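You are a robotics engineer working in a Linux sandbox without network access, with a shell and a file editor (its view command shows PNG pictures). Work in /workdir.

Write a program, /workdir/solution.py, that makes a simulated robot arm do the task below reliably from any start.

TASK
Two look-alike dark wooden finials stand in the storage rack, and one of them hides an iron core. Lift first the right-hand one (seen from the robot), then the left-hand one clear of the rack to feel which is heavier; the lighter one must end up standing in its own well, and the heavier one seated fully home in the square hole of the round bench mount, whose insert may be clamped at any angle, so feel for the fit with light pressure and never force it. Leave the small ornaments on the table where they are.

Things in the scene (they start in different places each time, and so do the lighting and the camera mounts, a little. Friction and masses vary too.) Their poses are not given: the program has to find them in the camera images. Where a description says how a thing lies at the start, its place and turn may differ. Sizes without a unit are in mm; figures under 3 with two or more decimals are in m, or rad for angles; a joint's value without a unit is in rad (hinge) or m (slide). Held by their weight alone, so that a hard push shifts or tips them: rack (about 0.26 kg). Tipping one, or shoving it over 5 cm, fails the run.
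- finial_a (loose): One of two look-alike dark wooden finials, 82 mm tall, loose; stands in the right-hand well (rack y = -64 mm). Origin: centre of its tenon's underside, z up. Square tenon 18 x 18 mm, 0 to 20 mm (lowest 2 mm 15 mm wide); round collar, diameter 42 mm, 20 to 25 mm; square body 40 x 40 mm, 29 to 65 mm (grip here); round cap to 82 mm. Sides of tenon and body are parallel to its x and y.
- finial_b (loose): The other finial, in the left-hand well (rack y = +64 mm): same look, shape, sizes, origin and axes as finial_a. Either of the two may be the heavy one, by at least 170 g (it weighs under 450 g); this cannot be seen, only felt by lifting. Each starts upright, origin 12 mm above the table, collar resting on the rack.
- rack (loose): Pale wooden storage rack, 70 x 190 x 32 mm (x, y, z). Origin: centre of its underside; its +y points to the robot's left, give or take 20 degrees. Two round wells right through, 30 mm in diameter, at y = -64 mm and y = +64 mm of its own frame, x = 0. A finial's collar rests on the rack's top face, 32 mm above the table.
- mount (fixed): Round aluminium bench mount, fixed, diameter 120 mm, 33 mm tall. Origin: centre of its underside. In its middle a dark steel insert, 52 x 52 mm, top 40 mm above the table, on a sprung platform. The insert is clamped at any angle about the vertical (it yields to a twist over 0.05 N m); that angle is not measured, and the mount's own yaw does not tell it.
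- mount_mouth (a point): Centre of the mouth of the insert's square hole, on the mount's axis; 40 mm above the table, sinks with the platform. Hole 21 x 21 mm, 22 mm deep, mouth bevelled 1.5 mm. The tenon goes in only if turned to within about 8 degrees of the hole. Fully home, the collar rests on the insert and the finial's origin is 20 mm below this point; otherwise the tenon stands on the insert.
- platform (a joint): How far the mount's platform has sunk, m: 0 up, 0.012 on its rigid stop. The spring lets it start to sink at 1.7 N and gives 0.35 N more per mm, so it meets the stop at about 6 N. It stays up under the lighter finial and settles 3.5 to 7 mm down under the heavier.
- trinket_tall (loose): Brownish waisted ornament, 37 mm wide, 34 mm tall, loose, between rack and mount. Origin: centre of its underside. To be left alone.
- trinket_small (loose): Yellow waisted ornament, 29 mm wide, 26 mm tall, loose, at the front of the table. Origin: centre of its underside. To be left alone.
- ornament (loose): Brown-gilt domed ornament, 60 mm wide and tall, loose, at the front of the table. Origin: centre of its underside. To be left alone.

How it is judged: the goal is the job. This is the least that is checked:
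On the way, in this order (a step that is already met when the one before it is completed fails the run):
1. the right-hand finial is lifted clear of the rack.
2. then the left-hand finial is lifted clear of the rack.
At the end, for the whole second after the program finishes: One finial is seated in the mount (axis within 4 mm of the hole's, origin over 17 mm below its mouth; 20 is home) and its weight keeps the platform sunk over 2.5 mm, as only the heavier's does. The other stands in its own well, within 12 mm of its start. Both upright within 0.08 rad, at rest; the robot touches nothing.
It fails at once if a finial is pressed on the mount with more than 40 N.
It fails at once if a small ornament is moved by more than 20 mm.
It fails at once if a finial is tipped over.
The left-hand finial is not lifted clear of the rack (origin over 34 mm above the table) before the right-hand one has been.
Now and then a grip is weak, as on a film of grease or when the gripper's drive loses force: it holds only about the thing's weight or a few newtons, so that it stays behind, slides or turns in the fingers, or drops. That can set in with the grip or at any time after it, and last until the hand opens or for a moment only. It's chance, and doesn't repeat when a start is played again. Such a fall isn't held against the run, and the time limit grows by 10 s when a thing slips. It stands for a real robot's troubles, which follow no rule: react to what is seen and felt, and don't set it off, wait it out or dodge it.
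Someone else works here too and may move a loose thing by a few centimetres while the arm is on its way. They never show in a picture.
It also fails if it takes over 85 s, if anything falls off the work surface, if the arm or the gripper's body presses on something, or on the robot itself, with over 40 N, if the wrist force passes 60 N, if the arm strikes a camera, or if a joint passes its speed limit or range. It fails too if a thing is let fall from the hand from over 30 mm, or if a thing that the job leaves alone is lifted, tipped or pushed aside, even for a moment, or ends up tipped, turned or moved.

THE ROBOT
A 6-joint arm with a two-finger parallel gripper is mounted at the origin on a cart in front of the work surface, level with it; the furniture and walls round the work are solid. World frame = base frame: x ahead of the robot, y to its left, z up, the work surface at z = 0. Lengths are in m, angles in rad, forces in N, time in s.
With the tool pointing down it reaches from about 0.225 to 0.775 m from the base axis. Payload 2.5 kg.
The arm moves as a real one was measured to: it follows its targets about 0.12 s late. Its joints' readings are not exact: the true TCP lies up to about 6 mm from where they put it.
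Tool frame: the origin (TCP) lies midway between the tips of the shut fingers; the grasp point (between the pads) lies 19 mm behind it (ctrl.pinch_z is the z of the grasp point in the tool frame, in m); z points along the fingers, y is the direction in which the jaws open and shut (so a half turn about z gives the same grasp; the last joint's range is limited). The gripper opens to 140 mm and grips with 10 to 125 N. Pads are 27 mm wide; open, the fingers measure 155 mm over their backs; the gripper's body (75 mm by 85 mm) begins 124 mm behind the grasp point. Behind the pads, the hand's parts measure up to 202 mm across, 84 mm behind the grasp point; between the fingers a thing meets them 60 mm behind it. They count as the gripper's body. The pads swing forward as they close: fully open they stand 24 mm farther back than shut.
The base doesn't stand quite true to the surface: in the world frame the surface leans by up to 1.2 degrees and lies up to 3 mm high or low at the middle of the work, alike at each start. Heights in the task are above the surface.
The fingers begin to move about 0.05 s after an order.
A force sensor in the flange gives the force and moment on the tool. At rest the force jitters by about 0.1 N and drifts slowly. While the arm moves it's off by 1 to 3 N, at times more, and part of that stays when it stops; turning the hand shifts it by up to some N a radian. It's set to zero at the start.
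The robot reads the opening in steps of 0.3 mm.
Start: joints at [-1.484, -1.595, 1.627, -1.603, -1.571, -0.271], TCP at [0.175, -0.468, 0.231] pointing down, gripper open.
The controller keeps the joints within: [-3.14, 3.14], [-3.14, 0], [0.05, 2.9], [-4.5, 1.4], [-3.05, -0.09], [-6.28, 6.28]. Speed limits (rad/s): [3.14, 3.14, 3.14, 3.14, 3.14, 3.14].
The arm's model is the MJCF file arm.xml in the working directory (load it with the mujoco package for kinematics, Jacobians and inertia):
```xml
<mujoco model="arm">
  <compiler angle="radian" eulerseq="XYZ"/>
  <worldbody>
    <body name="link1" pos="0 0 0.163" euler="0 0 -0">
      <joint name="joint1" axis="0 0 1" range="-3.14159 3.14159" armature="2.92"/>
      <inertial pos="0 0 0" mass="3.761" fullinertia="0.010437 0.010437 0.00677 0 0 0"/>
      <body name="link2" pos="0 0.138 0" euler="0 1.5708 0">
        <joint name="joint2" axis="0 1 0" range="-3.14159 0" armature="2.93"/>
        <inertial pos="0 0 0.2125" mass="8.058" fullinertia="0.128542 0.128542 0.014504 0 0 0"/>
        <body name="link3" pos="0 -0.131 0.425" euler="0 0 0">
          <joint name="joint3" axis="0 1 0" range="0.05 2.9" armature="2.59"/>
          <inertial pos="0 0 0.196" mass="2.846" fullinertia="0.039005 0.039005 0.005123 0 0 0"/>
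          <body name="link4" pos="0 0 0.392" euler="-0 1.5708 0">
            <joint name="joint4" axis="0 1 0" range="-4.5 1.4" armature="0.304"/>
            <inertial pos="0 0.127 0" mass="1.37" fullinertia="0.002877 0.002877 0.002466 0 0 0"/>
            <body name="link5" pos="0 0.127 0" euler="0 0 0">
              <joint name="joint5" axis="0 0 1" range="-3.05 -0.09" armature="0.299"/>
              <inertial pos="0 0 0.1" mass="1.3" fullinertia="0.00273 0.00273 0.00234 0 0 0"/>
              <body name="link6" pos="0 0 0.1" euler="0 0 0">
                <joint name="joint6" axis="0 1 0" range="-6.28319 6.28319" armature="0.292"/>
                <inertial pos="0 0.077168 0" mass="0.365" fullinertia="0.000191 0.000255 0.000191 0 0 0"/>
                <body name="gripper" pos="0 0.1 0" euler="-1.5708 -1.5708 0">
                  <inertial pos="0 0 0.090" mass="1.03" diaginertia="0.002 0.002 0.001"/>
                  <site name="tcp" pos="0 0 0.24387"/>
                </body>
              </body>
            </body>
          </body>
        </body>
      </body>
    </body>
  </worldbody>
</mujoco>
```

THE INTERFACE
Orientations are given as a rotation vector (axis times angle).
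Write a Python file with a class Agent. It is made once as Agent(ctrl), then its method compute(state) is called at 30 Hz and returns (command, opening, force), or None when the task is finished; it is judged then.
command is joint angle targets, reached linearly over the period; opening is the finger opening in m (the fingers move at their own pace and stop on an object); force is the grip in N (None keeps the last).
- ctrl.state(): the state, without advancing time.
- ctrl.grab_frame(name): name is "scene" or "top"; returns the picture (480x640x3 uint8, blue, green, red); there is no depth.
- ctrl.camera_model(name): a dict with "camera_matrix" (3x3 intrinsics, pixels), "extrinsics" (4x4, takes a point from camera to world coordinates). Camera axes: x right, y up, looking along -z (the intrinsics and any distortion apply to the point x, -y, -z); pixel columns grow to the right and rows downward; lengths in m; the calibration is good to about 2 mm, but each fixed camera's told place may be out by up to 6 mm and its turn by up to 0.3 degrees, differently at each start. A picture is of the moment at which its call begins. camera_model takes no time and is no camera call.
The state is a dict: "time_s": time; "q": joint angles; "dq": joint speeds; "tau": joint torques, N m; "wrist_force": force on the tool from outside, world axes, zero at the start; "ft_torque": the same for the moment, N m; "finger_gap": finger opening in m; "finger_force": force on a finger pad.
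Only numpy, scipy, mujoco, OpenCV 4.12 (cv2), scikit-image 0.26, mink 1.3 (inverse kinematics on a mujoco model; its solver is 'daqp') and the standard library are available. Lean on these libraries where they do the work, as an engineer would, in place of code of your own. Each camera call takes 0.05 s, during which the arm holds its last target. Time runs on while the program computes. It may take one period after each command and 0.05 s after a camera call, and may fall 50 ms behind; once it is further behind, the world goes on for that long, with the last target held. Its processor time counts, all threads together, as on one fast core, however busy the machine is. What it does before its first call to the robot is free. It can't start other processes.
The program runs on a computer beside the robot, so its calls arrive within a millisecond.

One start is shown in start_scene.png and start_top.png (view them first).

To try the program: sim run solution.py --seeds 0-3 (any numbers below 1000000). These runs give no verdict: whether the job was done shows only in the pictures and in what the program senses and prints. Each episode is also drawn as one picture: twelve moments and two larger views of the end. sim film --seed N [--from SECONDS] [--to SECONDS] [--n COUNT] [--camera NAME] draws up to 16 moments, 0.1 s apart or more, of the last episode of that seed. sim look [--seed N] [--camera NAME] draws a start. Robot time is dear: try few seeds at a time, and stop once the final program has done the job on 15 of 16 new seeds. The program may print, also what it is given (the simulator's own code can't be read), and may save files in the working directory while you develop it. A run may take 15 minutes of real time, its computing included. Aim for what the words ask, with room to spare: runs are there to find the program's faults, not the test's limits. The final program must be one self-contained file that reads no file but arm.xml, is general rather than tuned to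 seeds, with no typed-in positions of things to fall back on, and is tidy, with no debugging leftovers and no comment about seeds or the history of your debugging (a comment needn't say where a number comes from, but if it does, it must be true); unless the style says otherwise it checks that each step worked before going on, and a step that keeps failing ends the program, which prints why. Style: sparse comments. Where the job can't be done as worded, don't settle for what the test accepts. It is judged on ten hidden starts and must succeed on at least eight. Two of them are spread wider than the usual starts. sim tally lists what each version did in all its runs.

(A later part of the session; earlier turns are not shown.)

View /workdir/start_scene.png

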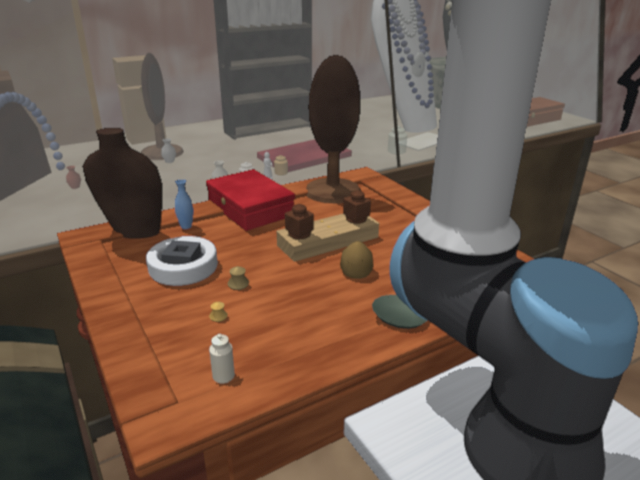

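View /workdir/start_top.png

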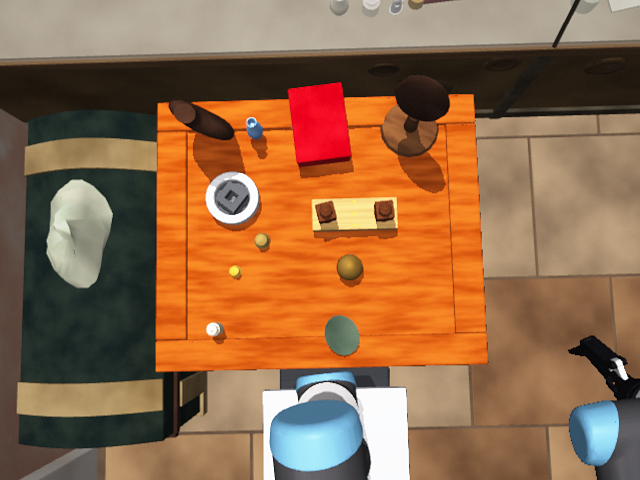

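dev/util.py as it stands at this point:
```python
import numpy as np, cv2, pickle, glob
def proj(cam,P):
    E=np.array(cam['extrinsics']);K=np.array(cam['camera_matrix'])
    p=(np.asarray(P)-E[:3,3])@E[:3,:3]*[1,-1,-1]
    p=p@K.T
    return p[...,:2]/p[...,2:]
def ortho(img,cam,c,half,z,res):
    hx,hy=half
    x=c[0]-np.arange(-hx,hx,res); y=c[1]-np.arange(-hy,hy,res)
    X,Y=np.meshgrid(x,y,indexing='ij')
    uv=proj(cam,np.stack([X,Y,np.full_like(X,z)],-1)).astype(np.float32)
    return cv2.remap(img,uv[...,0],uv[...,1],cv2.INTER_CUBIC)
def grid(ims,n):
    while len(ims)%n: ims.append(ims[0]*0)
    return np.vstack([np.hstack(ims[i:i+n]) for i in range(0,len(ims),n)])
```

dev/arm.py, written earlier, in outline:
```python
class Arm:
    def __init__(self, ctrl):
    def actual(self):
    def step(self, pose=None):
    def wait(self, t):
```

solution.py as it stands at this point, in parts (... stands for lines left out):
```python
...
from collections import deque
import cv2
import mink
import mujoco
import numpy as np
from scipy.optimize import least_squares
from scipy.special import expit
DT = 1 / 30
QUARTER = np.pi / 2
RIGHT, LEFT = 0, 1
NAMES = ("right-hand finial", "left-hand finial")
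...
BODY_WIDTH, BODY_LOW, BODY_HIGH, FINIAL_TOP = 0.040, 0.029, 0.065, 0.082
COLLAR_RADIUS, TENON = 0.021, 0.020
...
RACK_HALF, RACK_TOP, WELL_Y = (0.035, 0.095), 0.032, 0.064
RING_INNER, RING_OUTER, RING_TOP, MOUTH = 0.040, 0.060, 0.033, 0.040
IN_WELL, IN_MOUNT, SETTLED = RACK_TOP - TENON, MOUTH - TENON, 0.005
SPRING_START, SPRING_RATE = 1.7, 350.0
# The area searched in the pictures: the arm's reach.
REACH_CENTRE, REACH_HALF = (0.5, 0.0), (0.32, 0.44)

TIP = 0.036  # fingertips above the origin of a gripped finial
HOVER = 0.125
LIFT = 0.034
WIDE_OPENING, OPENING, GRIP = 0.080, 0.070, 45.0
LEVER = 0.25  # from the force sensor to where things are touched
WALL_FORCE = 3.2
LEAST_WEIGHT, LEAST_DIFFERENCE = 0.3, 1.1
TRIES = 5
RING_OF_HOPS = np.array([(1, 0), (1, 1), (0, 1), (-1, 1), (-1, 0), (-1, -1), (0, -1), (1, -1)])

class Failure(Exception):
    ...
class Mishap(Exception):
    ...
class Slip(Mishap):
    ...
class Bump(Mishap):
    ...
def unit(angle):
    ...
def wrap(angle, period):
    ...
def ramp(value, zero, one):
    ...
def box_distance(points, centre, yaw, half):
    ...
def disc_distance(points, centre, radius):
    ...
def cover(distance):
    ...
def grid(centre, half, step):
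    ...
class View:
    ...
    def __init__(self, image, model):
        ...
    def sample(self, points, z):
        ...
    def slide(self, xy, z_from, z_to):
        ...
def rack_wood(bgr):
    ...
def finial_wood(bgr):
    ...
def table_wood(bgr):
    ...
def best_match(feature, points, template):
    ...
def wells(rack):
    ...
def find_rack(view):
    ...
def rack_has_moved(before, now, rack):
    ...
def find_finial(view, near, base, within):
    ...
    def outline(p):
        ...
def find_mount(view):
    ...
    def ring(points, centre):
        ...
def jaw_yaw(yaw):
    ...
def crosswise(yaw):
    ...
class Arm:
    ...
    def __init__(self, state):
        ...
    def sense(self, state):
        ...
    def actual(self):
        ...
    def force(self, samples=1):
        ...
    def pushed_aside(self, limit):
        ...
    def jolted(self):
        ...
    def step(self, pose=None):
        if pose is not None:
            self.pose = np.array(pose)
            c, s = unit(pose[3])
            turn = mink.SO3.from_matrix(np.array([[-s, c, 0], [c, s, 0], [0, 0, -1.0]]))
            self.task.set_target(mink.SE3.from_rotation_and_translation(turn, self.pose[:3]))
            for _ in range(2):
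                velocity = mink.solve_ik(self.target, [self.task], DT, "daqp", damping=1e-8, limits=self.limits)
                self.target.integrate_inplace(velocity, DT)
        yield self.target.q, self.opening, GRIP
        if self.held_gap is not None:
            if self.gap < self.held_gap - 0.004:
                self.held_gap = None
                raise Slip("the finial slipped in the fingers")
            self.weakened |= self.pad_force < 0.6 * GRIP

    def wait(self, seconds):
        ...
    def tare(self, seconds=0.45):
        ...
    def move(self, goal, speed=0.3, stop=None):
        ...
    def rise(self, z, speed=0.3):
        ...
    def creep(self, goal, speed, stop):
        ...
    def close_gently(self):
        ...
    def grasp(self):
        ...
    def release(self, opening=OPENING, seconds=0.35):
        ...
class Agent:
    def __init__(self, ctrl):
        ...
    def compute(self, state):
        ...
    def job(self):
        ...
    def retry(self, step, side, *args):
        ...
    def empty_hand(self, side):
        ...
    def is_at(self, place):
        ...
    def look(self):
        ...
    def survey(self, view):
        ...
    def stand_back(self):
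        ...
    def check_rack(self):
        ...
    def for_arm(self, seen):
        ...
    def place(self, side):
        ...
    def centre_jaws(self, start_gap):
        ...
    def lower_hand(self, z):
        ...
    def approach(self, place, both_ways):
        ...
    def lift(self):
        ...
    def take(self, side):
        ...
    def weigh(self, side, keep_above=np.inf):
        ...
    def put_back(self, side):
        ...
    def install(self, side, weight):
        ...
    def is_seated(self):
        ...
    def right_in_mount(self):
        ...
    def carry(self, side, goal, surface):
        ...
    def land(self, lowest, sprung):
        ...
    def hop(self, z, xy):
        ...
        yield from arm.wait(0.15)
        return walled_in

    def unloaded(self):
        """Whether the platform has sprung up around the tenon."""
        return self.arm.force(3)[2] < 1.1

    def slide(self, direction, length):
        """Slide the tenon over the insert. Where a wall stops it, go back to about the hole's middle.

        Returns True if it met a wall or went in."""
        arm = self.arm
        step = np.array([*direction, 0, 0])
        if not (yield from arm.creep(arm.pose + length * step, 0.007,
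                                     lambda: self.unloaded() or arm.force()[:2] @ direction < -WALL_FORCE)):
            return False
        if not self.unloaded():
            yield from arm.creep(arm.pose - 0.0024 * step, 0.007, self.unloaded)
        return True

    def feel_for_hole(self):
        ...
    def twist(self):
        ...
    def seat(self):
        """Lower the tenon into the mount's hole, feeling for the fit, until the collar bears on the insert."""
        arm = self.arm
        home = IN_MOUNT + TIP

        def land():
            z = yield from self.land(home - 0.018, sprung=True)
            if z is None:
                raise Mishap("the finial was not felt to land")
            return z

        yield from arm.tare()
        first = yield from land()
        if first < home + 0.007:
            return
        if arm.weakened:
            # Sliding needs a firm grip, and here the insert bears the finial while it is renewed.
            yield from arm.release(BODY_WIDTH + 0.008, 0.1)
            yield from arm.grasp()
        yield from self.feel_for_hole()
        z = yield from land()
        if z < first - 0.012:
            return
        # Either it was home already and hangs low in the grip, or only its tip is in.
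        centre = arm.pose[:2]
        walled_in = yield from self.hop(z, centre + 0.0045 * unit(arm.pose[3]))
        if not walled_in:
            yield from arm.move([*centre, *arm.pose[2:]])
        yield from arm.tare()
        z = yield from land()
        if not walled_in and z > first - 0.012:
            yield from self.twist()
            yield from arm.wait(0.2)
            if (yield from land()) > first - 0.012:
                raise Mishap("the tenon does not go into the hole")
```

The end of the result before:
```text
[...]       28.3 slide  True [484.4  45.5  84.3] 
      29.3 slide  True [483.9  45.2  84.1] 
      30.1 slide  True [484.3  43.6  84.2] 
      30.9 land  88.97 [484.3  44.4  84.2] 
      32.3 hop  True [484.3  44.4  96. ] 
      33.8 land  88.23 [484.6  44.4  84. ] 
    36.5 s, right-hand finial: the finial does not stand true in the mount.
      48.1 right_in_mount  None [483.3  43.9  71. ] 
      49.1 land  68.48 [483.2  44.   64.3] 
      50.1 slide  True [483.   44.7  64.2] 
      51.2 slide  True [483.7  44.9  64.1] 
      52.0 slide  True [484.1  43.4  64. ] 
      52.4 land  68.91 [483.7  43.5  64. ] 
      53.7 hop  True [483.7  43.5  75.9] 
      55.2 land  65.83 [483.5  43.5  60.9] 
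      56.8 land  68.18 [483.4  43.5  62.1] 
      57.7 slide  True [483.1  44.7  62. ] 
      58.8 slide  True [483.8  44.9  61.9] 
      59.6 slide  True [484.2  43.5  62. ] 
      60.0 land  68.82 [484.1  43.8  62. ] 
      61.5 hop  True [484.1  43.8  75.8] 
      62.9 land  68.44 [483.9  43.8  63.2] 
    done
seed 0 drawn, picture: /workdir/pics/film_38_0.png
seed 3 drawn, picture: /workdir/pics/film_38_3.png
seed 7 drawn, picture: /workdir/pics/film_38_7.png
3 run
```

```bash
cd /workdir/dev; python plot.py ../data/run_48615.pkl 17.5 34.5; python - <<'E'
import pickle,numpy as np,cv2,sys
sys.path.insert(0,'..')
from solution import *
from util import ortho,grid as G
ims=[]
for f in (48615,49808):
    L,P=pickle.load(open(f'../data/run_{f}.pkl','rb'));m=find_mount(View(*P[0]['top']))
    for p in P[1:]:
        l=[l for l in L if l['time_s']>=p['t']][0]
        if np.linalg.norm(l['pose'][:2]-L[0]['pose'][:2])<.01: ims.append(ortho(*p['top'],m,(.12,.12),.06,.0005))
cv2.imwrite('../pics/b.png',G(ims,3))
E
cd ..; sim film --seed 7 --from 18 --to 37 --n 12 --camera scene
```

View /workdir/pics/a.png

View /workdir/pics/b.png

```text
picture: /workdir/pics/part_2_7.png
```

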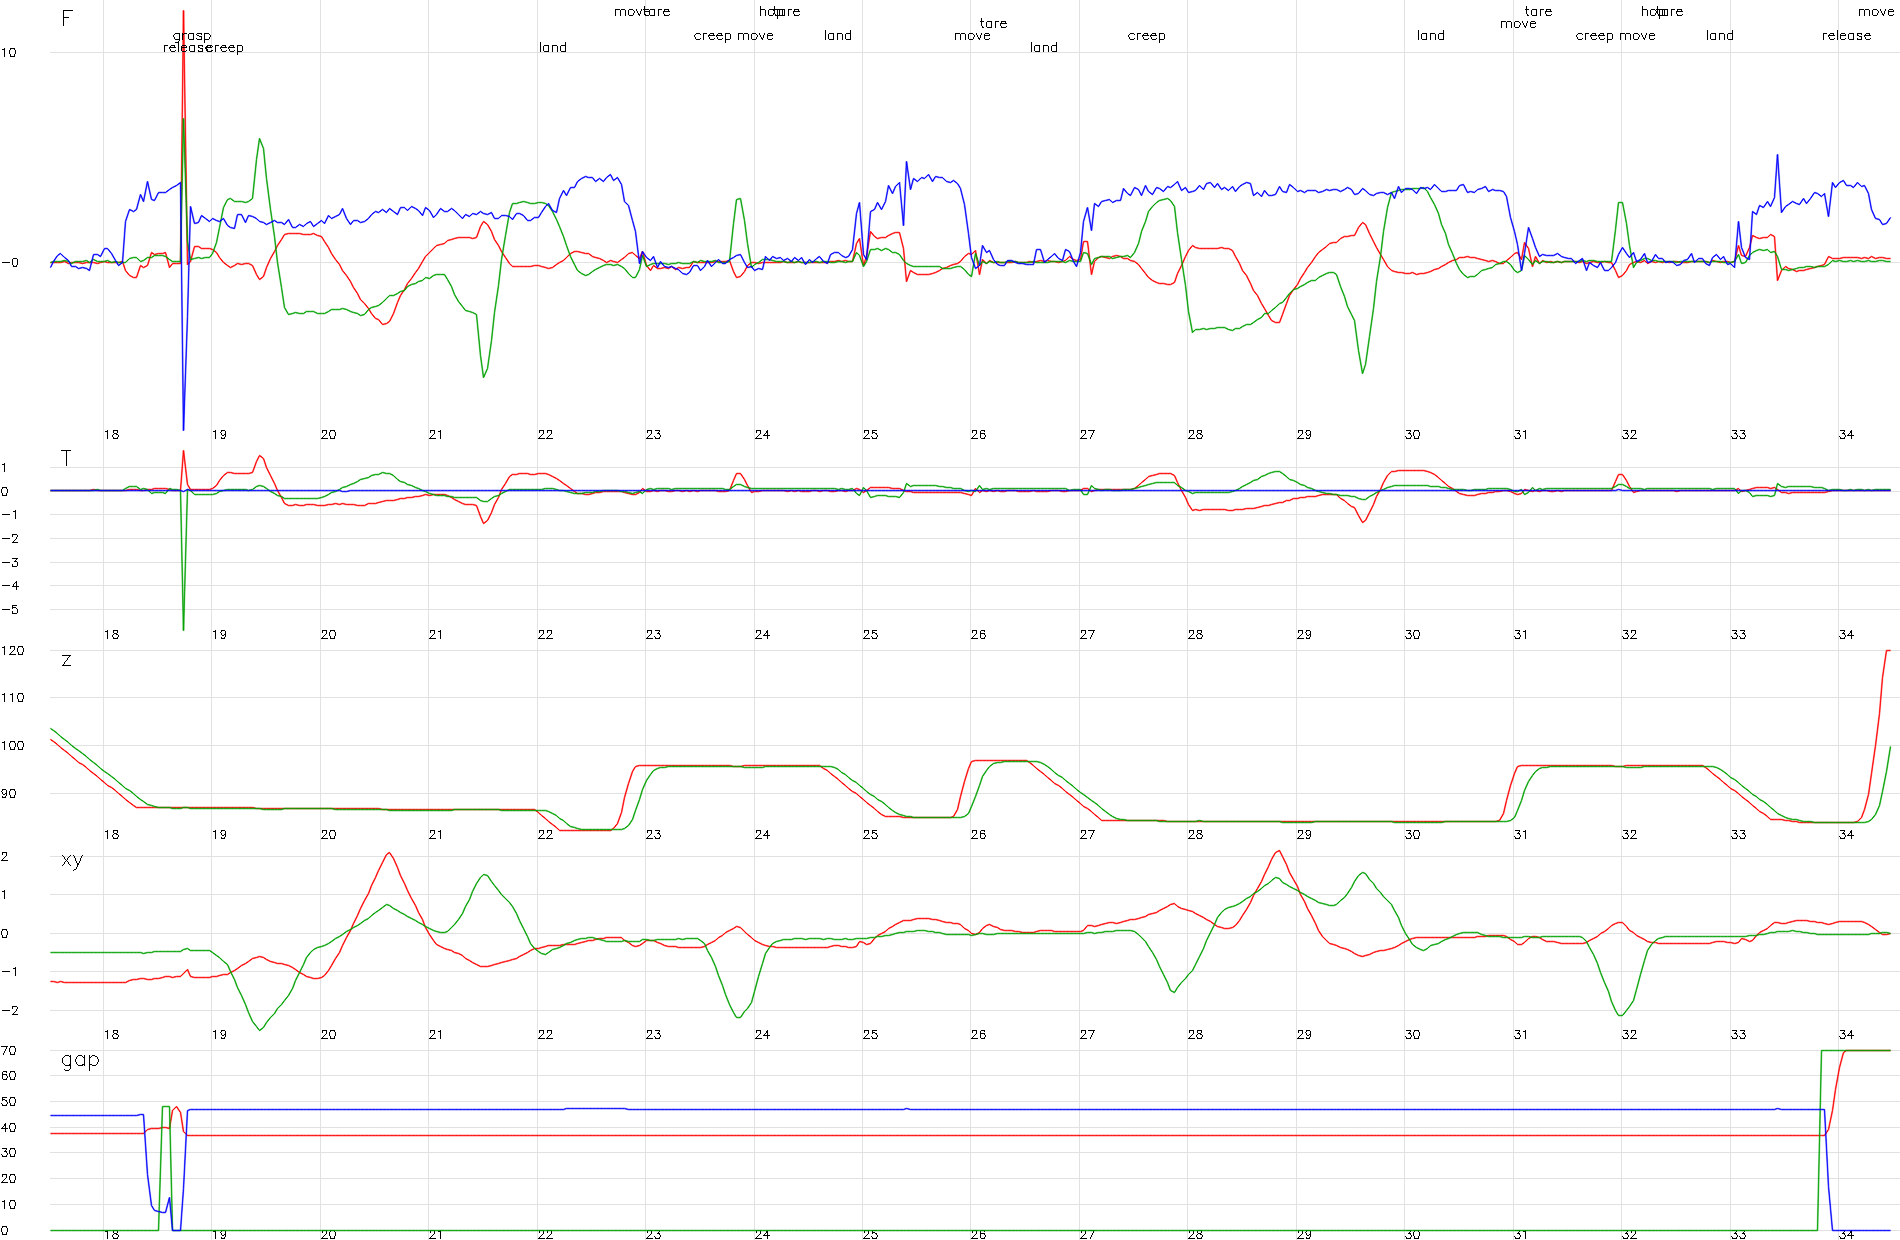

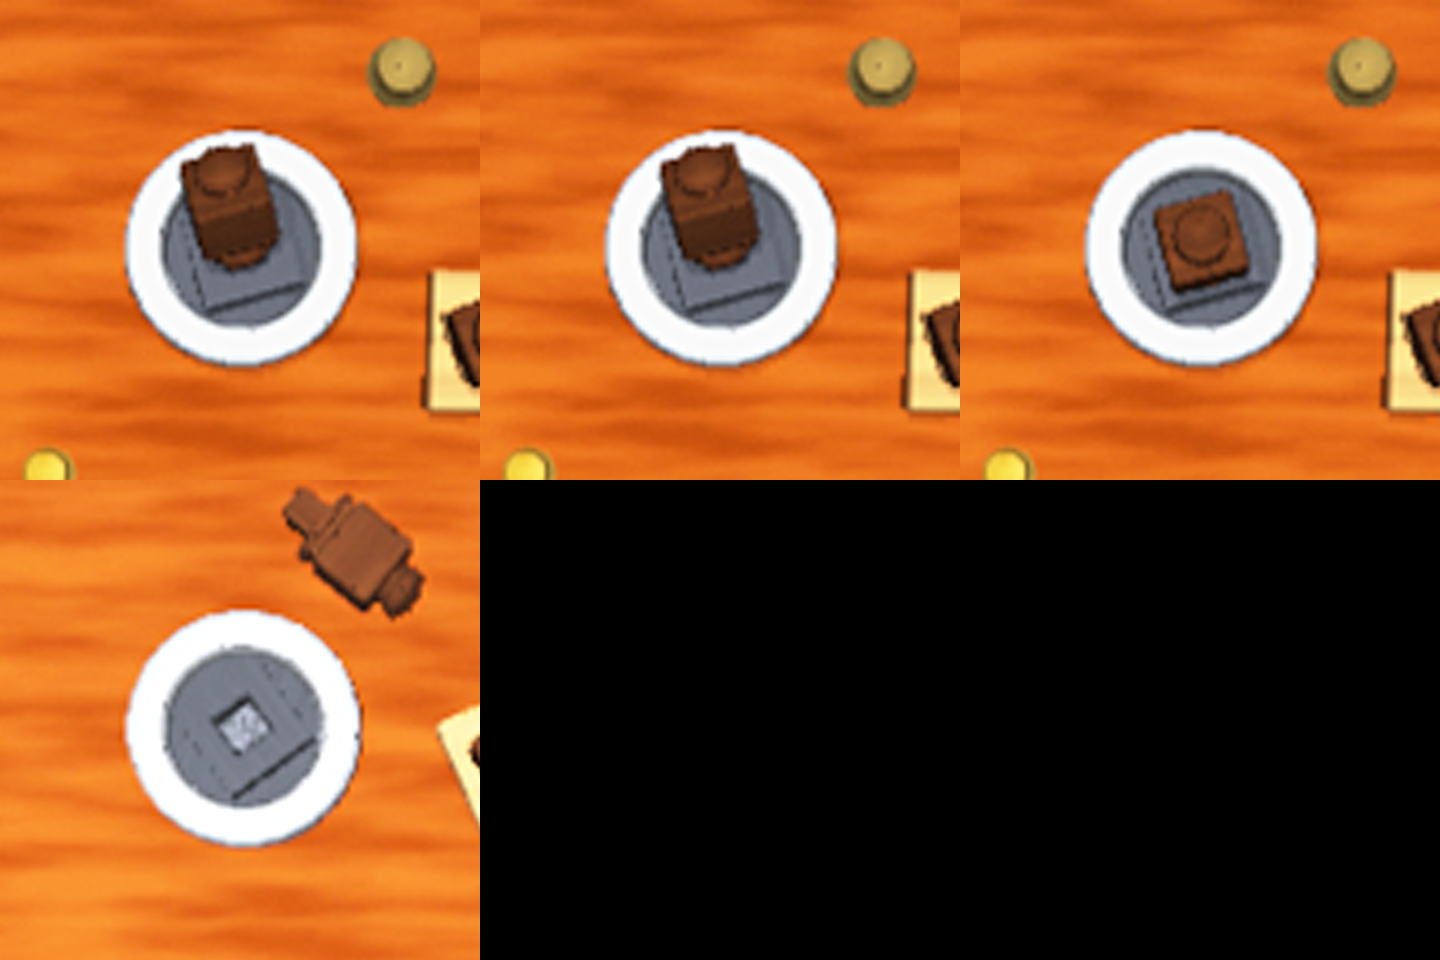

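```bash
cd /workdir/dev; python plot.py ../data/run_55758.pkl 17.5 21; python - <<'E'
import pickle,numpy as np,glob
np.set_printoptions(precision=1,suppress=True,linewidth=250)
for f in glob.glob('../data/run_*.pkl'):
    L,P=pickle.load(open(f,'rb'))
    S=[l for l in L if l['tag']=='creep' and l['op']==0 and l['f'][2]>1.1][:70]
    if S: print(f,'\n',np.array([np.linalg.norm(l['f'][:2]) for l in S[::2]]),'\n',np.array([l['f'][2] for l in S[::2]]))
E
```

```text
../data/run_48615.pkl 
 [0.7 0.7 1.7 3.  2.9 2.9 2.9 4.9 5.5 2.5 0.8 2.5 2.8 2.8 2.7 2.7 2.7 2.5 2.3 2.3 2.5 2.9 3.2 3.3 3.4 3.4 2.9 2.1 1.6 1.1 0.9 0.9 1.  1.1 1.6] 
 [2.1 2.1 1.9 1.7 1.6 2.3 2.2 2.1 1.9 1.9 1.9 1.8 1.7 1.8 1.8 1.7 2.  2.2 2.2 2.5 1.8 2.  1.9 2.3 2.4 2.4 2.4 2.6 2.5 2.5 2.2 2.5 2.3 2.4 2.6]
../data/run_57796.pkl 
 [0.1 0.3 1.5 1.3 2.8 5.2 3.2 0.4 1.5 1.4 1.4 1.3 1.2 1.3 1.4 1.5 1.5 1.4] 
 [3.9 4.  4.3 4.1 4.  4.1 4.  4.1 4.2 3.9 3.9 3.9 4.1 4.  4.  4.1 4.  4. ]
../data/run_55758.pkl 
 [0.3 0.2 1.4 1.3 1.3 1.3 1.3 1.3 1.3 1.2 1.2 1.2 1. ] 
 [4.8 4.7 4.2 4.5 4.6 4.4 4.6 4.5 4.3 3.7 3.9 4.1 3.5]
../data/run_53851.pkl 
 [0.3 0.9] 
 [4.2 1.2]
```

```bash
cd /workdir; python - <<'E'
s=open('solution.py').read()
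def sub(a,b,n=1):
    global s
    assert s.count(a)==n,a
    s=s.replace(a,b)
def between(a,b,new):
    global s
    i=s.index(a); j=s.index(b,i) if b else len(s)
    s=s[:i]+new+s[j:]
between("        if arm.weakened:\n            # Sliding","        yield from self.feel_for_hole()","")
sub('''    def slide(self, direction, length):''','''    def renew_grip(self):
        """Take a new grip if this one has gone weak; the insert bears the finial meanwhile."""
        arm = self.arm
        if arm.weakened and arm.pad_force < FIRM and not self.unloaded():
            yield from arm.release(BODY_WIDTH + 0.008, 0.1)
            yield from arm.grasp()

    def slide(self, direction, length):''')
sub('''        step = np.array([*direction, 0, 0])
''','''        step = np.array([*direction, 0, 0])
        yield from self.renew_grip()
''')
sub("        centre = arm.pose[:2]\n        walled_in","        yield from self.renew_grip()\n        centre = arm.pose[:2]\n        walled_in")
sub("self.pad_force < 0.6 * GRIP","self.pad_force < FIRM")
sub("if arm.weakened and arm.pad_force < FIRM and","if arm.pad_force < FIRM and")
sub("WIDE_OPENING, OPENING, GRIP = 0.080, 0.070, 45.0","WIDE_OPENING, OPENING = 0.080, 0.070\nGRIP, FIRM = 45.0, 27.0  # the pad force ordered, and the least that counts as a firm grip")
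open('solution.py','w').write(s)
E
cat -n solution.py | sed -n '1,50p;195,700p'; awk 'length>120' solution.py
```

```text
     1	"""Weigh two finials, leave the lighter in its well and seat the heavier in the bench mount.
     2	
     3	The top camera finds the things; touching a finial with the fingers tells how far camera and arm disagree.
     4	Every routine that takes time is a generator that yields one command per control period.
     5	"""
     6	from collections import deque
     7	
     8	import cv2
     9	import mink
    10	import mujoco
    11	import numpy as np
    12	from scipy.optimize import least_squares
    13	from scipy.special import expit
    14	
    15	DT = 1 / 30
    16	QUARTER = np.pi / 2
    17	RIGHT, LEFT = 0, 1
    18	NAMES = ("right-hand finial", "left-hand finial")
    19	
    20	# A finial's parts, above its origin.
    21	BODY_WIDTH, BODY_LOW, BODY_HIGH, FINIAL_TOP = 0.040, 0.029, 0.065, 0.082
    22	COLLAR_RADIUS, TENON = 0.021, 0.020
    23	# Rack and mount, above the table.
    24	RACK_HALF, RACK_TOP, WELL_Y = (0.035, 0.095), 0.032, 0.064
    25	RING_INNER, RING_OUTER, RING_TOP, MOUTH = 0.040, 0.060, 0.033, 0.040
    26	IN_WELL, IN_MOUNT, SETTLED = RACK_TOP - TENON, MOUTH - TENON, 0.005
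    27	SPRING_START, SPRING_RATE = 1.7, 350.0
    28	# The area searched in the pictures: the arm's reach.
    29	REACH_CENTRE, REACH_HALF = (0.5, 0.0), (0.32, 0.44)
    30	
    31	TIP = 0.036  # fingertips above the origin of a gripped finial
    32	HOVER = 0.125
    33	LIFT = 0.034
    34	WIDE_OPENING, OPENING = 0.080, 0.070
    35	GRIP, FIRM = 45.0, 27.0  # the pad force ordered, and the least that counts as a firm grip
    36	LEVER = 0.25  # from the force sensor to where things are touched
    37	WALL_FORCE = 3.2
    38	LEAST_WEIGHT, LEAST_DIFFERENCE = 0.3, 1.1
    39	TRIES = 5
    40	RING_OF_HOPS = np.array([(1, 0), (1, 1), (0, 1), (-1, 1), (-1, 0), (-1, -1), (0, -1), (1, -1)])
    41	
    42	
    43	class Failure(Exception):
    44	    """The job can't be finished."""
    45	
    46	
    47	class Mishap(Exception):
    48	    """A step went wrong and can be tried again."""
    49	
    50	
   195	    """x and y of the mount and the yaw of its insert."""
   196	    def ring(points, centre):
   197	        return cover(disc_distance(points, centre, RING_OUTER)) - cover(disc_distance(points, centre, RING_INNER))
   198	
   199	    points = grid(REACH_CENTRE, REACH_HALF, 0.004)
   200	    local = grid((0, 0), (0.072, 0.072), 0.004)
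   201	    template = ring(local, 0) + 0.4 * cover(disc_distance(local, 0, RING_INNER))
   202	    score, centre = best_match(view.sample(points, RING_TOP)[..., 0] / 255, points, template)
   203	    if score < 0.65:
   204	        raise Failure("the mount is not to be seen")
   205	
   206	    points = grid(centre, (0.07, 0.07), 0.0015)
   207	    blue = view.sample(points, RING_TOP)[..., 0]
   208	    steel = np.percentile(blue[disc_distance(points, centre, 0.035) < 0], 80)
   209	    bright = ramp(blue, steel, np.median(blue[ring(points, centre) > 0.9]))
   210	    centre = least_squares(lambda p: (ring(points, p) - bright).ravel(), centre, x_scale=0.001, ftol=1e-4).x
   211	
   212	    # The insert's angle is the one along which its edges and those of its hole show most sharply.
   213	    angles = np.radians(np.arange(360))
   214	    normal, along = unit(angles).T[:, None, None], unit(angles + QUARTER).T[:, None, None]
   215	    sharpness = 0
   216	    for offset, half_length in ((0.026, 0.021), (0.0115, 0.009)):
   217	        across = offset + np.linspace(-0.004, 0.004, 9)[:, None, None]
   218	        points = centre + normal * across + along * np.linspace(-half_length, half_length, 15)[:, None]
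   219	        profiles = view.sample(points.reshape(360, -1, 2), MOUTH).reshape(360, 9, -1).mean(-1)
   220	        sharpness = sharpness + half_length * (np.diff(profiles) ** 2).sum(1)
   221	    return np.array([*centre, angles[sharpness.reshape(4, 90).sum(0).argmax()]])
   222	
   223	
   224	def jaw_yaw(yaw):
   225	    """Of the ways to lay the jaws on a square, the one that keeps the hand narrow towards the table's back."""
   226	    return -QUARTER + wrap(yaw, QUARTER)
   227	
   228	
   229	def crosswise(yaw):
   230	    return yaw - np.copysign(QUARTER, yaw + QUARTER)
   231	
   232	
   233	class Arm:
   234	    """Moves the hand, pointing down. A pose is the TCP's x, y, z and the yaw of the line the jaws move on."""
   235	
   236	    def __init__(self, state):
   237	        model = mujoco.MjModel.from_xml_path("arm.xml")
   238	        self.target, self.measured = mink.Configuration(model, state["q"]), mink.Configuration(model, state["q"])
   239	        self.task = mink.FrameTask("tcp", "site", position_cost=1.0, orientation_cost=0.3)
   240	        self.limits = [mink.ConfigurationLimit(model)]
   241	        self.wrenches = deque(maxlen=9)
   242	        self.zero = np.zeros(6)
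   243	        self.sense(state)
   244	        self.pose = self.actual()
   245	        self.opening = OPENING
   246	        self.held_gap = None
   247	        self.weakened = False
   248	
   249	    def sense(self, state):
   250	        self.state = state
   251	        self.gap, self.pad_force = state["finger_gap"], state["finger_force"]
   252	        self.wrenches.append(np.r_[state["wrist_force"], state["ft_torque"]])
   253	
   254	    def actual(self):
   255	        self.measured.update(self.state["q"])
   256	        frame = self.measured.get_transform_frame_to_world("tcp", "site").as_matrix()
   257	        return np.array([*frame[:3, 3], wrap(np.arctan2(frame[1, 1], frame[0, 1]) + QUARTER, 2 * np.pi) - QUARTER])
   258	
   259	    def force(self, samples=1):
   260	        """Force since the last tare. Sideways it is read off the moment, which is far less noisy."""
   261	        wrench = np.mean(list(self.wrenches)[-samples:], 0) - self.zero
   262	        return np.array([-wrench[4] / LEVER, wrench[3] / LEVER, wrench[2]])
   263	
   264	    def pushed_aside(self, limit):
   265	        return np.linalg.norm(self.force()[:2]) > limit
   266	
   267	    def jolted(self):
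   268	        """Whether the sideways force jumped; turning the hand only makes it drift."""
   269	        return np.linalg.norm((self.force() - self.force(3))[:2]) > 0.6
   270	
   271	    def step(self, pose=None):
   272	        if pose is not None:
   273	            self.pose = np.array(pose)
   274	            c, s = unit(pose[3])
   275	            turn = mink.SO3.from_matrix(np.array([[-s, c, 0], [c, s, 0], [0, 0, -1.0]]))
   276	            self.task.set_target(mink.SE3.from_rotation_and_translation(turn, self.pose[:3]))
   277	            for _ in range(2):
   278	                velocity = mink.solve_ik(self.target, [self.task], DT, "daqp", damping=1e-8, limits=self.limits)
   279	                self.target.integrate_inplace(velocity, DT)
   280	        yield self.target.q, self.opening, GRIP
   281	        if self.held_gap is not None:
   282	            if self.gap < self.held_gap - 0.004:
   283	                self.held_gap = None
   284	                raise Slip("the finial slipped in the fingers")
   285	            self.weakened |= self.pad_force < FIRM
   286	
   287	    def wait(self, seconds):
   288	        for _ in range(round(seconds / DT)):
   289	            yield from self.step()
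   290	
   291	    def tare(self, seconds=0.45):
   292	        yield from self.wait(seconds)
   293	        self.zero = np.mean(self.wrenches, 0)
   294	
   295	    def move(self, goal, speed=0.3, stop=None):
   296	        """Move smoothly in a straight line. Returns True if `stop` cut the move short."""
   297	        start = self.pose
   298	        change = np.array(goal) - start
   299	        distance = np.linalg.norm(change[:3])
   300	        turn = abs(change[3]) + abs(np.arctan2(goal[1], goal[0]) - np.arctan2(start[1], start[0]))
   301	        count = round(max(distance / speed, 2.2 * np.sqrt(distance), turn / 1.25, 0.2) / DT)
   302	        for u in np.arange(1, count + 1) / count:
   303	            yield from self.step(start + change * u ** 3 * (10 - 15 * u + 6 * u * u))
   304	            if stop and stop():
   305	                yield from self.step(self.actual())
   306	                return True
   307	        return False
   308	
   309	    def rise(self, z, speed=0.3):
   310	        if z > self.pose[2]:
   311	            yield from self.move([*self.pose[:2], z, self.pose[3]], speed)
   312	
   313	    def creep(self, goal, speed, stop):
   314	        """Move at a steady speed. Returns True if `stop` cut the move short."""
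   315	        change = goal - self.pose
   316	        count = int(max(np.linalg.norm(change[:3]) / speed, abs(change[3]) / 0.5) / DT) + 1
   317	        for pose in [*np.linspace(self.pose, goal, count + 1)[1:], *[goal] * 4]:
   318	            yield from self.step(pose)
   319	            if stop():
   320	                yield from self.step(self.actual())
   321	                return True
   322	        return False
   323	
   324	    def close_gently(self):
   325	        while self.opening > BODY_WIDTH - 0.001:
   326	            self.opening -= 0.045 * DT
   327	            yield from self.step()
   328	        yield from self.wait(0.15)
   329	
   330	    def grasp(self):
   331	        self.opening = 0.0
   332	        yield from self.wait(0.3)
   333	        if abs(self.gap - BODY_WIDTH) > 0.004:
   334	            raise Mishap("the fingers did not close on the finial's body")
   335	        self.held_gap = self.gap
   336	
   337	    def release(self, opening=OPENING, seconds=0.35):
   338	        self.held_gap, self.weakened = None, False
   339	        self.opening = opening
   340	        yield from self.wait(seconds)
   341	
   342	
   343	class Agent:
   344	    def __init__(self, ctrl):
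   345	        self.ctrl = ctrl
   346	        self.arm = None
   347	        self.home = self.overview = self.rack = self.mount = None
   348	        self.finials = [None, None]  # x, y and yaw of those in their wells, as the camera has them
   349	        self.shifts = {}  # from the camera's x, y to the arm's, at each well
   350	        self.put_down = {}  # the arm's x, y and yaw for finials that stand just where it has put them
   351	        self.cramped = set()  # wells at which there is no room to turn the hand
   352	        self.commands = self.job()
   353	
   354	    def compute(self, state):
   355	        self.arm = self.arm or Arm(state)
   356	        self.arm.sense(state)
   357	        try:
   358	            return next(self.commands, None)
   359	        except (Failure, Mishap) as reason:
   360	            print(f"Giving up: {reason}.")
   361	            return None
   362	
   363	    def job(self):
   364	        self.home = self.arm.pose
   365	        view = self.look()
   366	        self.mount = find_mount(view)
   367	        self.survey(view)
   368	        for _ in range(2):
   369	            right = yield from self.retry(self.weigh, RIGHT)
   370	            left = yield from self.retry(self.weigh, LEFT, right + LEAST_DIFFERENCE)
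   371	            print(f"Weights: right {right:.2f} N, left {left:.2f} N.")
   372	            if abs(left - right) > LEAST_DIFFERENCE:
   373	                break
   374	        else:
   375	            raise Failure("the finials can't be told apart by weight")
   376	        heavy = LEFT if left > right else RIGHT
   377	        yield from self.retry(self.install, heavy, max(left, right))
   378	        if self.finials[1 - heavy] is None:
   379	            raise Failure(f"the {NAMES[1 - heavy]} is not to be seen in its well")
   380	        print(f"Done: the {NAMES[heavy]} is seated in the mount.")
   381	
   382	    def retry(self, step, side, *args):
   383	        for _ in range(TRIES):
   384	            try:
   385	                return (yield from step(side, *args))
   386	            except Mishap as reason:
   387	                print(f"{self.arm.state['time_s']:.1f} s, {NAMES[side]}: {reason}.")
   388	                left_in_well = isinstance(reason, Slip) and self.is_at(self.place(side))
   389	                if isinstance(reason, Bump):
   390	                    self.cramped.add(side)
   391	            yield from self.empty_hand(side)
   392	            if not left_in_well:
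   393	                yield from self.stand_back()
   394	        raise Failure(f"could not {step.__name__} the {NAMES[side]} in {TRIES} tries")
   395	
   396	    def empty_hand(self, side):
   397	        """After a mishap: return whatever still hangs in the fingers to its well, and open them."""
   398	        arm = self.arm
   399	        try:
   400	            if arm.opening == 0 and arm.pose[2] > IN_WELL + TIP + 0.005:
   401	                yield from arm.wait(0.25)
   402	                if arm.held_gap is not None or (arm.gap > 0.015 and not self.is_at(self.place(side))):
   403	                    arm.held_gap = arm.gap
   404	                    yield from self.put_back(side)
   405	        except Mishap as reason:
   406	            print(f"Putting it back: {reason}.")
   407	        yield from arm.release()
   408	
   409	    def is_at(self, place):
   410	        """Whether the hand is down over a place."""
   411	        return np.linalg.norm(self.arm.pose[:2] - place[:2]) < 0.008 and self.arm.pose[2] < HOVER - 0.02
   412	
   413	    def look(self):
   414	        return View(self.ctrl.grab_frame("top"), self.ctrl.camera_model("top"))
   415	
   416	    def survey(self, view):
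   417	        rack = find_rack(view)
   418	        if self.rack is not None and np.linalg.norm(rack[:2] - self.rack[:2]) > 0.006:
   419	            self.cramped.clear()
   420	        self.put_down.clear()
   421	        self.overview, self.rack = view, rack
   422	        self.finials = [find_finial(view, well, IN_WELL, within=0.010) for well in wells(self.rack)]
   423	
   424	    def stand_back(self):
   425	        """Take the arm out of the picture and find the rack and the finials anew."""
   426	        arm = self.arm
   427	        yield from arm.rise(HOVER + 0.035)
   428	        yield from arm.move([*self.home[:3], arm.pose[3]], 0.4)
   429	        self.survey(self.look())
   430	
   431	    def check_rack(self):
   432	        if rack_has_moved(self.overview, self.look(), self.rack):
   433	            raise Mishap("the rack has been moved")
   434	
   435	    def for_arm(self, seen):
   436	        """The arm's x, y and jaw yaw for a square thing that the camera has at `seen`."""
   437	        shift = 0
   438	        if self.shifts:
   439	            nearness = [1 / (1e-6 + np.sum((wells(self.rack)[side] - seen[:2]) ** 2)) for side in self.shifts]
   440	            shift = np.average(list(self.shifts.values()), axis=0, weights=nearness)
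   441	        return np.array([*(seen[:2] + shift), jaw_yaw(seen[2])])
   442	
   443	    def place(self, side):
   444	        """The arm's x, y and yaw for a finial in its well."""
   445	        if side in self.put_down:
   446	            return self.put_down[side]
   447	        seen = self.finials[side]
   448	        return self.for_arm(np.array([*wells(self.rack)[side], 0.0 if seen is None else seen[2]]))
   449	
   450	    def centre_jaws(self, start_gap):
   451	        """Close slowly until one pad touches the finial, then bring the hand over its middle.
   452	
   453	        The touch shows first, and most surely, in how the arm gives way."""
   454	        arm = self.arm
   455	        axis = unit(arm.pose[3])
   456	        arm.opening = start_gap
   457	        yield from arm.wait(0.3)
   458	        readings = []
   459	        for _ in range(5):
   460	            yield from arm.step()
   461	            readings.append(arm.actual()[:2] @ axis)
   462	        give = 0.0
   463	        while abs(give) < 18e-6 and arm.pad_force < 2.0:
   464	            if arm.opening < BODY_WIDTH - 0.006:
   465	                raise Mishap("the fingers found nothing")
   466	            arm.opening -= 0.03 * DT
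   467	            yield from arm.step()
   468	            give = arm.actual()[:2] @ axis - np.mean(readings)
   469	        offset = max(arm.gap + 0.0006 - BODY_WIDTH, 0) / 2
   470	        arm.opening = arm.gap + 0.004
   471	        yield from arm.move(arm.pose + [*(np.sign(give) * offset * axis), 0, 0])
   472	        arm.opening = BODY_WIDTH + 0.006
   473	
   474	    def lower_hand(self, z):
   475	        arm = self.arm
   476	        yield from arm.tare(0.3)
   477	        if (yield from arm.creep(np.array([*arm.pose[:2], z, arm.pose[3]]), 0.021,
   478	                                 lambda: arm.force()[2] > 4.5 or arm.pushed_aside(1.2))):
   479	            raise Bump("a finger met something on the way down")
   480	        self.check_rack()
   481	
   482	    def approach(self, place, both_ways):
   483	        """Bring the open hand around a finial in its well and centre it by touch."""
   484	        arm = self.arm
   485	        xy, yaw = place[:2], place[2]
   486	        first_yaw = crosswise(yaw) if both_ways else yaw
   487	        opening, start_gap = (OPENING, 0.060) if self.shifts else (WIDE_OPENING, WIDE_OPENING)
   488	        yield from arm.rise(HOVER)
   489	        arm.opening = opening
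   490	        yield from arm.move([*xy, HOVER, first_yaw])
   491	        self.check_rack()
   492	        yield from arm.move([*xy, IN_WELL + FINIAL_TOP + 0.006, first_yaw])
   493	        yield from self.lower_hand(IN_WELL + TIP)
   494	        yield from self.centre_jaws(start_gap)
   495	        if both_ways:
   496	            # A light squeeze brings back a finial that the touch has nudged.
   497	            yield from arm.close_gently()
   498	            arm.opening = opening
   499	            yield from arm.wait(0.15)
   500	            if (yield from arm.move([*arm.pose[:3], yaw], stop=arm.jolted)):
   501	                raise Bump("the hand met something as it turned")
   502	            yield from self.centre_jaws(start_gap)
   503	
   504	    def lift(self):
   505	        """Grip the finial between the fingers, lift it clear and return its weight."""
   506	        arm = self.arm
   507	        yield from arm.tare()
   508	        yield from arm.grasp()
   509	        if not (yield from arm.move(arm.pose + [0, 0, LIFT, 0], 0.03, stop=lambda: arm.weakened)):
   510	            yield from arm.wait(0.5)
   511	        weight = -arm.force(9)[2]
   512	        if arm.weakened or weight < LEAST_WEIGHT:
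   513	            raise Slip("the grip is weak")
   514	        return weight
   515	
   516	    def take(self, side):
   517	        """Lift a finial out of its well and return its weight."""
   518	        if self.finials[side] is None:
   519	            raise Failure(f"the {NAMES[side]} is not to be seen in its well")
   520	        if self.is_at(self.place(side)):
   521	            yield from self.lower_hand(IN_WELL + TIP)
   522	            yield from self.centre_jaws(0.056)
   523	        elif side in self.put_down or side in self.cramped:
   524	            yield from self.approach(self.place(side), both_ways=False)
   525	        else:
   526	            yield from self.approach(self.place(side), both_ways=True)
   527	            self.shifts.setdefault(side, self.arm.pose[:2] - wells(self.rack)[side])
   528	        return (yield from self.lift())
   529	
   530	    def weigh(self, side, keep_above=np.inf):
   531	        """Weigh a finial and put it back, unless it is heavier than `keep_above`."""
   532	        weight = yield from self.take(side)
   533	        if weight <= keep_above:
   534	            slid = yield from self.put_back(side)
   535	            if slid is None or LIFT - slid < TENON + 0.005:
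   536	                raise Slip("the finial slid in the grip and may not have cleared the rack")
   537	            self.put_down[side] = self.arm.pose[[0, 1, 3]]
   538	        return weight
   539	
   540	    def put_back(self, side):
   541	        """Lower the finial into its well and let go.
   542	
   543	        Returns how far it had slid down in the grip, or None if it was not felt to land."""
   544	        arm = self.arm
   545	        if rack_has_moved(self.overview, self.look(), self.rack):
   546	            yield from self.stand_back()
   547	        if not self.is_at(self.place(side)):
   548	            yield from self.carry(side, self.place(side), RACK_TOP)
   549	        centre, rest = arm.pose[:2], IN_WELL + TIP
   550	        yield from arm.tare(0.3)
   551	        for hop in RING_OF_HOPS:
   552	            z = yield from self.land(rest - 0.003, sprung=False)
   553	            if z is None or z < rest + 0.014:
   554	                break
   555	            if (yield from self.hop(z, centre + 0.007 * hop)):
   556	                z = yield from self.land(rest - 0.003, sprung=False)
   557	                break
   558	        else:
   559	            raise Failure(f"the {NAMES[side]} does not go back into its well")
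   560	        yield from arm.release()
   561	        return None if z is None else z - rest
   562	
   563	    def install(self, side, weight):
   564	        arm = self.arm
   565	        if self.finials[side] is None:
   566	            if self.is_seated():
   567	                return
   568	            yield from self.right_in_mount()
   569	        else:
   570	            if arm.held_gap is None and (yield from self.take(side)) < weight - 1.5:
   571	                raise Slip("the hand does not feel the finial's whole weight")
   572	            yield from self.carry(side, self.for_arm(self.mount), MOUTH)
   573	        yield from self.seat()
   574	        yield from arm.release()
   575	        yield from self.stand_back()
   576	        if not self.is_seated():
   577	            raise Mishap("the finial does not stand true in the mount")
   578	
   579	    def is_seated(self):
   580	        return find_finial(self.overview, self.mount[:2], IN_MOUNT - SETTLED, within=0.0045) is not None
   581	
   582	    def right_in_mount(self):
   583	        """Squeeze a finial that leans in the mount's hole upright, from both directions, and lift it a little."""
   584	        arm = self.arm
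   585	        seen = find_finial(self.overview, self.mount[:2], MOUTH - SETTLED, within=0.030)
   586	        if seen is None:
   587	            raise Failure("the heavier finial has fallen and stands neither in its well nor in the mount")
   588	        x, y, yaw = self.for_arm(self.mount)
   589	        turns = sorted((crosswise(yaw), yaw), key=lambda turn: -abs((seen[:2] - self.mount[:2]) @ unit(turn)))
   590	        arm.opening = 0.115
   591	        yield from arm.move([x, y, HOVER, turns[0]])
   592	        yield from self.lower_hand(IN_MOUNT + TIP + 0.005)
   593	        yield from arm.close_gently()
   594	        arm.opening = WIDE_OPENING
   595	        yield from arm.wait(0.15)
   596	        if (yield from arm.move([*arm.pose[:3], turns[1]], stop=arm.jolted)):
   597	            raise Mishap("the hand met something as it turned")
   598	        yield from arm.close_gently()
   599	        yield from arm.grasp()
   600	        yield from arm.rise(arm.pose[2] + 0.010, 0.03)
   601	
   602	    def carry(self, side, goal, surface):
   603	        """Carry the finial to above `goal`, high enough to clear things even if it hangs low in the grip."""
   604	        arm = self.arm
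   605	        reach = TIP + (0.032 if arm.held_gap > BODY_WIDTH - 0.004 else 0.050)
   606	        path = np.linspace(arm.pose[:2], goal[:2], 40)
   607	        over_other = np.linalg.norm(path - self.place(1 - side)[:2], axis=1).min() < 0.075
   608	        height = max(reach + (IN_WELL + FINIAL_TOP if over_other else MOUTH), arm.pose[2])
   609	        yield from arm.rise(height)
   610	        yield from arm.move([*goal[:2], height, goal[2]], 0.2)
   611	        if height > surface + reach + 0.002:
   612	            yield from arm.move([*goal[:2], surface + reach, goal[2]])
   613	
   614	    def land(self, lowest, sprung):
   615	        """Lower the finial until it bears lightly on something, giving way to sideways pushes.
   616	
   617	        Returns the TCP's height at which it began to bear, or None if the TCP got down to `lowest`."""
   618	        arm = self.arm
   619	        press, speed = (2.8, 0.018) if sprung else (1.8, 0.015)
   620	        calm = bearing = 0
   621	        while calm < 6 and bearing < 45:
   622	            force = arm.force(2)
   623	            sideways = np.linalg.norm(force[:2])
   624	            pose = arm.pose.copy()
   625	            if force[2] > 7.0:
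   626	                pose[2] = max(pose[2], arm.actual()[2])
   627	            elif force[2] < press:
   628	                pose[2] -= DT * (0.004 if bearing or pose[2] < lowest + 0.005 else speed)
   629	            if sideways > 0.25:
   630	                pose[:2] += DT * force[:2] / sideways * min(0.0015 * sideways, 0.003)
   631	            if force[2] > press:
   632	                bearing += 1
   633	                calm += sideways < 0.5 or not sprung
   634	            elif force[2] < 0.55 * press:
   635	                calm = bearing = 0
   636	            if pose[2] < lowest:
   637	                return None
   638	            yield from arm.step(pose)
   639	        sunk = np.clip((arm.force(4)[2] - SPRING_START) / SPRING_RATE, 0, 0.012) if sprung else 0.0
   640	        return arm.actual()[2] + sunk
   641	
   642	    def hop(self, z, xy):
   643	        """Rise a little above `z` and move aside. Returns True, back at the start, if a hole's wall is in the way."""
   644	        arm = self.arm
   645	        yield from arm.rise(z + 0.007)
   646	        yield from arm.tare()
   647	        start = arm.pose
   648	        walled_in = yield from arm.creep(np.array([*xy, *start[2:]]), 0.008, lambda: arm.pushed_aside(0.6))
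   649	        if walled_in:
   650	            yield from arm.move(start)
   651	        yield from arm.wait(0.15)
   652	        return walled_in
   653	
   654	    def unloaded(self):
   655	        """Whether the platform has sprung up around the tenon."""
   656	        return self.arm.force(3)[2] < 1.1
   657	
   658	    def renew_grip(self):
   659	        """Take a new grip if this one has gone weak; the insert bears the finial meanwhile."""
   660	        arm = self.arm
   661	        if arm.pad_force < FIRM and not self.unloaded():
   662	            yield from arm.release(BODY_WIDTH + 0.008, 0.1)
   663	            yield from arm.grasp()
   664	
   665	    def slide(self, direction, length):
   666	        """Slide the tenon over the insert. Where a wall stops it, go back to about the hole's middle.
   667	
   668	        Returns True if it met a wall or went in."""
   669	        arm = self.arm
   670	        step = np.array([*direction, 0, 0])
   671	        yield from self.renew_grip()
   672	        if not (yield from arm.creep(arm.pose + length * step, 0.007,
   673	                                     lambda: self.unloaded() or arm.force()[:2] @ direction < -WALL_FORCE)):
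   674	            return False
   675	        if not self.unloaded():
   676	            yield from arm.creep(arm.pose - 0.0024 * step, 0.007, self.unloaded)
   677	        return True
   678	
   679	    def feel_for_hole(self):
   680	        """Slide in a square spiral until the tenon's narrow tip is caught, then centre it the other way too."""
   681	        yaw = self.arm.pose[3]
   682	        for leg in range(9):
   683	            if (yield from self.slide(unit(yaw + leg * QUARTER), 0.0045 * (leg // 2 + 1))):
   684	                for turn in (1, 2):
   685	                    if not self.unloaded():
   686	                        yield from self.slide(unit(yaw + (leg + turn) * QUARTER), 0.008)
   687	                return
   688	        raise Mishap("the tenon does not find the hole")
   689	
   690	    def twist(self):
   691	        """Turn the tenon, its tip in the hole, through up to a quarter turn until it goes in."""
   692	        arm = self.arm
   693	        start = arm.pose
   694	        for angle in (0.3, -QUARTER / 2, QUARTER / 2):
   695	            goal = start + [0, 0, 0, angle]
   696	            if (yield from arm.creep(goal, 0.01, self.unloaded)):
   697	                yield from arm.move(arm.pose + [0, 0, 0, np.clip(goal[3] - arm.pose[3], -0.06, 0.06)])
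   698	                return
   699	
   700	    def seat(self):
```

```bash
cd /workdir; python - <<'E'
s=open('solution.py').read()
def sub(a,b,n=1):
    global s
    assert s.count(a)==n,a
    s=s.replace(a,b)
sub("RING_OF_HOPS = np.array([(1, 0), (1, 1),","HOPS = np.array([(1, 0), (0, 0), (1, 1),")
sub("(0, -1), (1, -1)])","(0, -1), (1, -1), (0, 0)])")
sub("in RING_OF_HOPS","in HOPS")
sub("self.finials = [None, None]  # x, y and yaw of those in their wells, as the camera has them","self.yaws = [None, None]  # of the finials; None where a well is empty")
sub("        self.finials = [find_finial(view, well, IN_WELL, within=0.010) for well in wells(self.rack)]","        finials = [find_finial(view, well, IN_WELL, within=0.010) for well in wells(rack)]\n        self.yaws = [None if finial is None else finial[2] for finial in finials]")
sub("        seen = self.finials[side]\n","")
sub("0.0 if seen is None else seen[2]]))","self.yaws[side] or 0.0]))")
s=s.replace("self.finials[","self.yaws[")
sub("        yield from arm.release()\n        return None if z","        yield from arm.release()\n        self.yaws[side] = arm.pose[3]\n        return None if z")
sub("WALL_FORCE = 3.2\n","WALL_FORCE = 3.2  # more than the tenon's friction on the insert\n")
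open('solution.py','w').write(s)
E
time sim run solution.py --seeds 1000-1007
```

```text
seed 1000: ran (51.88 s, 0.15 s of it while the program computed)
  peaks (forces smoothed over 0.04 s; joint_speed as a share of its limit): {'wrist_N': 6.85, 'joint_speed': 0.72}
  printed:
    Weights: right 4.07 N, left 1.39 N.
    Done: the right-hand finial is seated in the mount.
seed 1001: ran (52.27 s, 0.17 s of it while the program computed)
  peaks (forces smoothed over 0.04 s; joint_speed as a share of its limit): {'wrist_N': 6.57, 'joint_speed': 0.72}
  printed:
    Weights: right 3.41 N, left 0.96 N.
    Done: the right-hand finial is seated in the mount.
seed 1002: ran (60.33 s, 0.17 s of it while the program computed)
  peaks (forces smoothed over 0.04 s; joint_speed as a share of its limit): {'wrist_N': 6.83, 'joint_speed': 0.73}
  printed:
    27.4 s, left-hand finial: the grip is weak.
    Weights: right 3.12 N, left 1.44 N.
    Done: the right-hand finial is seated in the mount.
seed 1003: ran (46.21 s, 0.19 s of it while the program computed)
  peaks (forces smoothed over 0.04 s; joint_speed as a share of its limit): {'wrist_N': 6.24, 'joint_speed': 0.74}
  printed:
    Weights: right 1.15 N, left 4.22 N.
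    Done: the left-hand finial is seated in the mount.
seed 1004: ran (54.48 s, 0.17 s of it while the program computed)
  peaks (forces smoothed over 0.04 s; joint_speed as a share of its limit): {'wrist_N': 7.31, 'joint_speed': 0.72}
  printed:
    12.5 s, right-hand finial: the grip is weak.
    Weights: right 3.33 N, left 1.53 N.
    Done: the right-hand finial is seated in the mount.
seed 1005: ran (52.88 s, 0.18 s of it while the program computed)
  peaks (forces smoothed over 0.04 s; joint_speed as a share of its limit): {'wrist_N': 6.58, 'joint_speed': 0.72}
  printed:
    Weights: right 4.00 N, left 1.38 N.
    Done: the right-hand finial is seated in the mount.
seed 1006: ran (54.99 s, 0.17 s of it while the program computed)
  peaks (forces smoothed over 0.04 s; joint_speed as a share of its limit): {'wrist_N': 6.73, 'joint_speed': 0.72}
  printed:
    Weights: right 3.27 N, left 1.49 N.
    39.7 s, right-hand finial: the grip is weak.
    Done: the right-hand finial is seated in the mount.
seed 1007: ran (38.25 s, 0.17 s of it while the program computed)
  peaks (forces smoothed over 0.04 s; joint_speed as a share of its limit): {'wrist_N': 6.2, 'joint_speed': 0.72}
  printed:
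    Weights: right 1.22 N, left 3.42 N.
    Done: the left-hand finial is seated in the mount.
seed 1000 drawn, picture: /workdir/pics/film_46_1000.png
seed 1001 drawn, picture: /workdir/pics/film_46_1001.png
seed 1002 drawn, picture: /workdir/pics/film_46_1002.png
seed 1003 drawn, picture: /workdir/pics/film_46_1003.png
seed 1004 drawn, picture: /workdir/pics/film_46_1004.png
seed 1005 drawn, picture: /workdir/pics/film_46_1005.png
seed 1006 drawn, picture: /workdir/pics/film_46_1006.png
seed 1007 drawn, picture: /workdir/pics/film_46_1007.png
8 run

real	2m13.321s
user	0m0.027s
sys	0m0.000s
```

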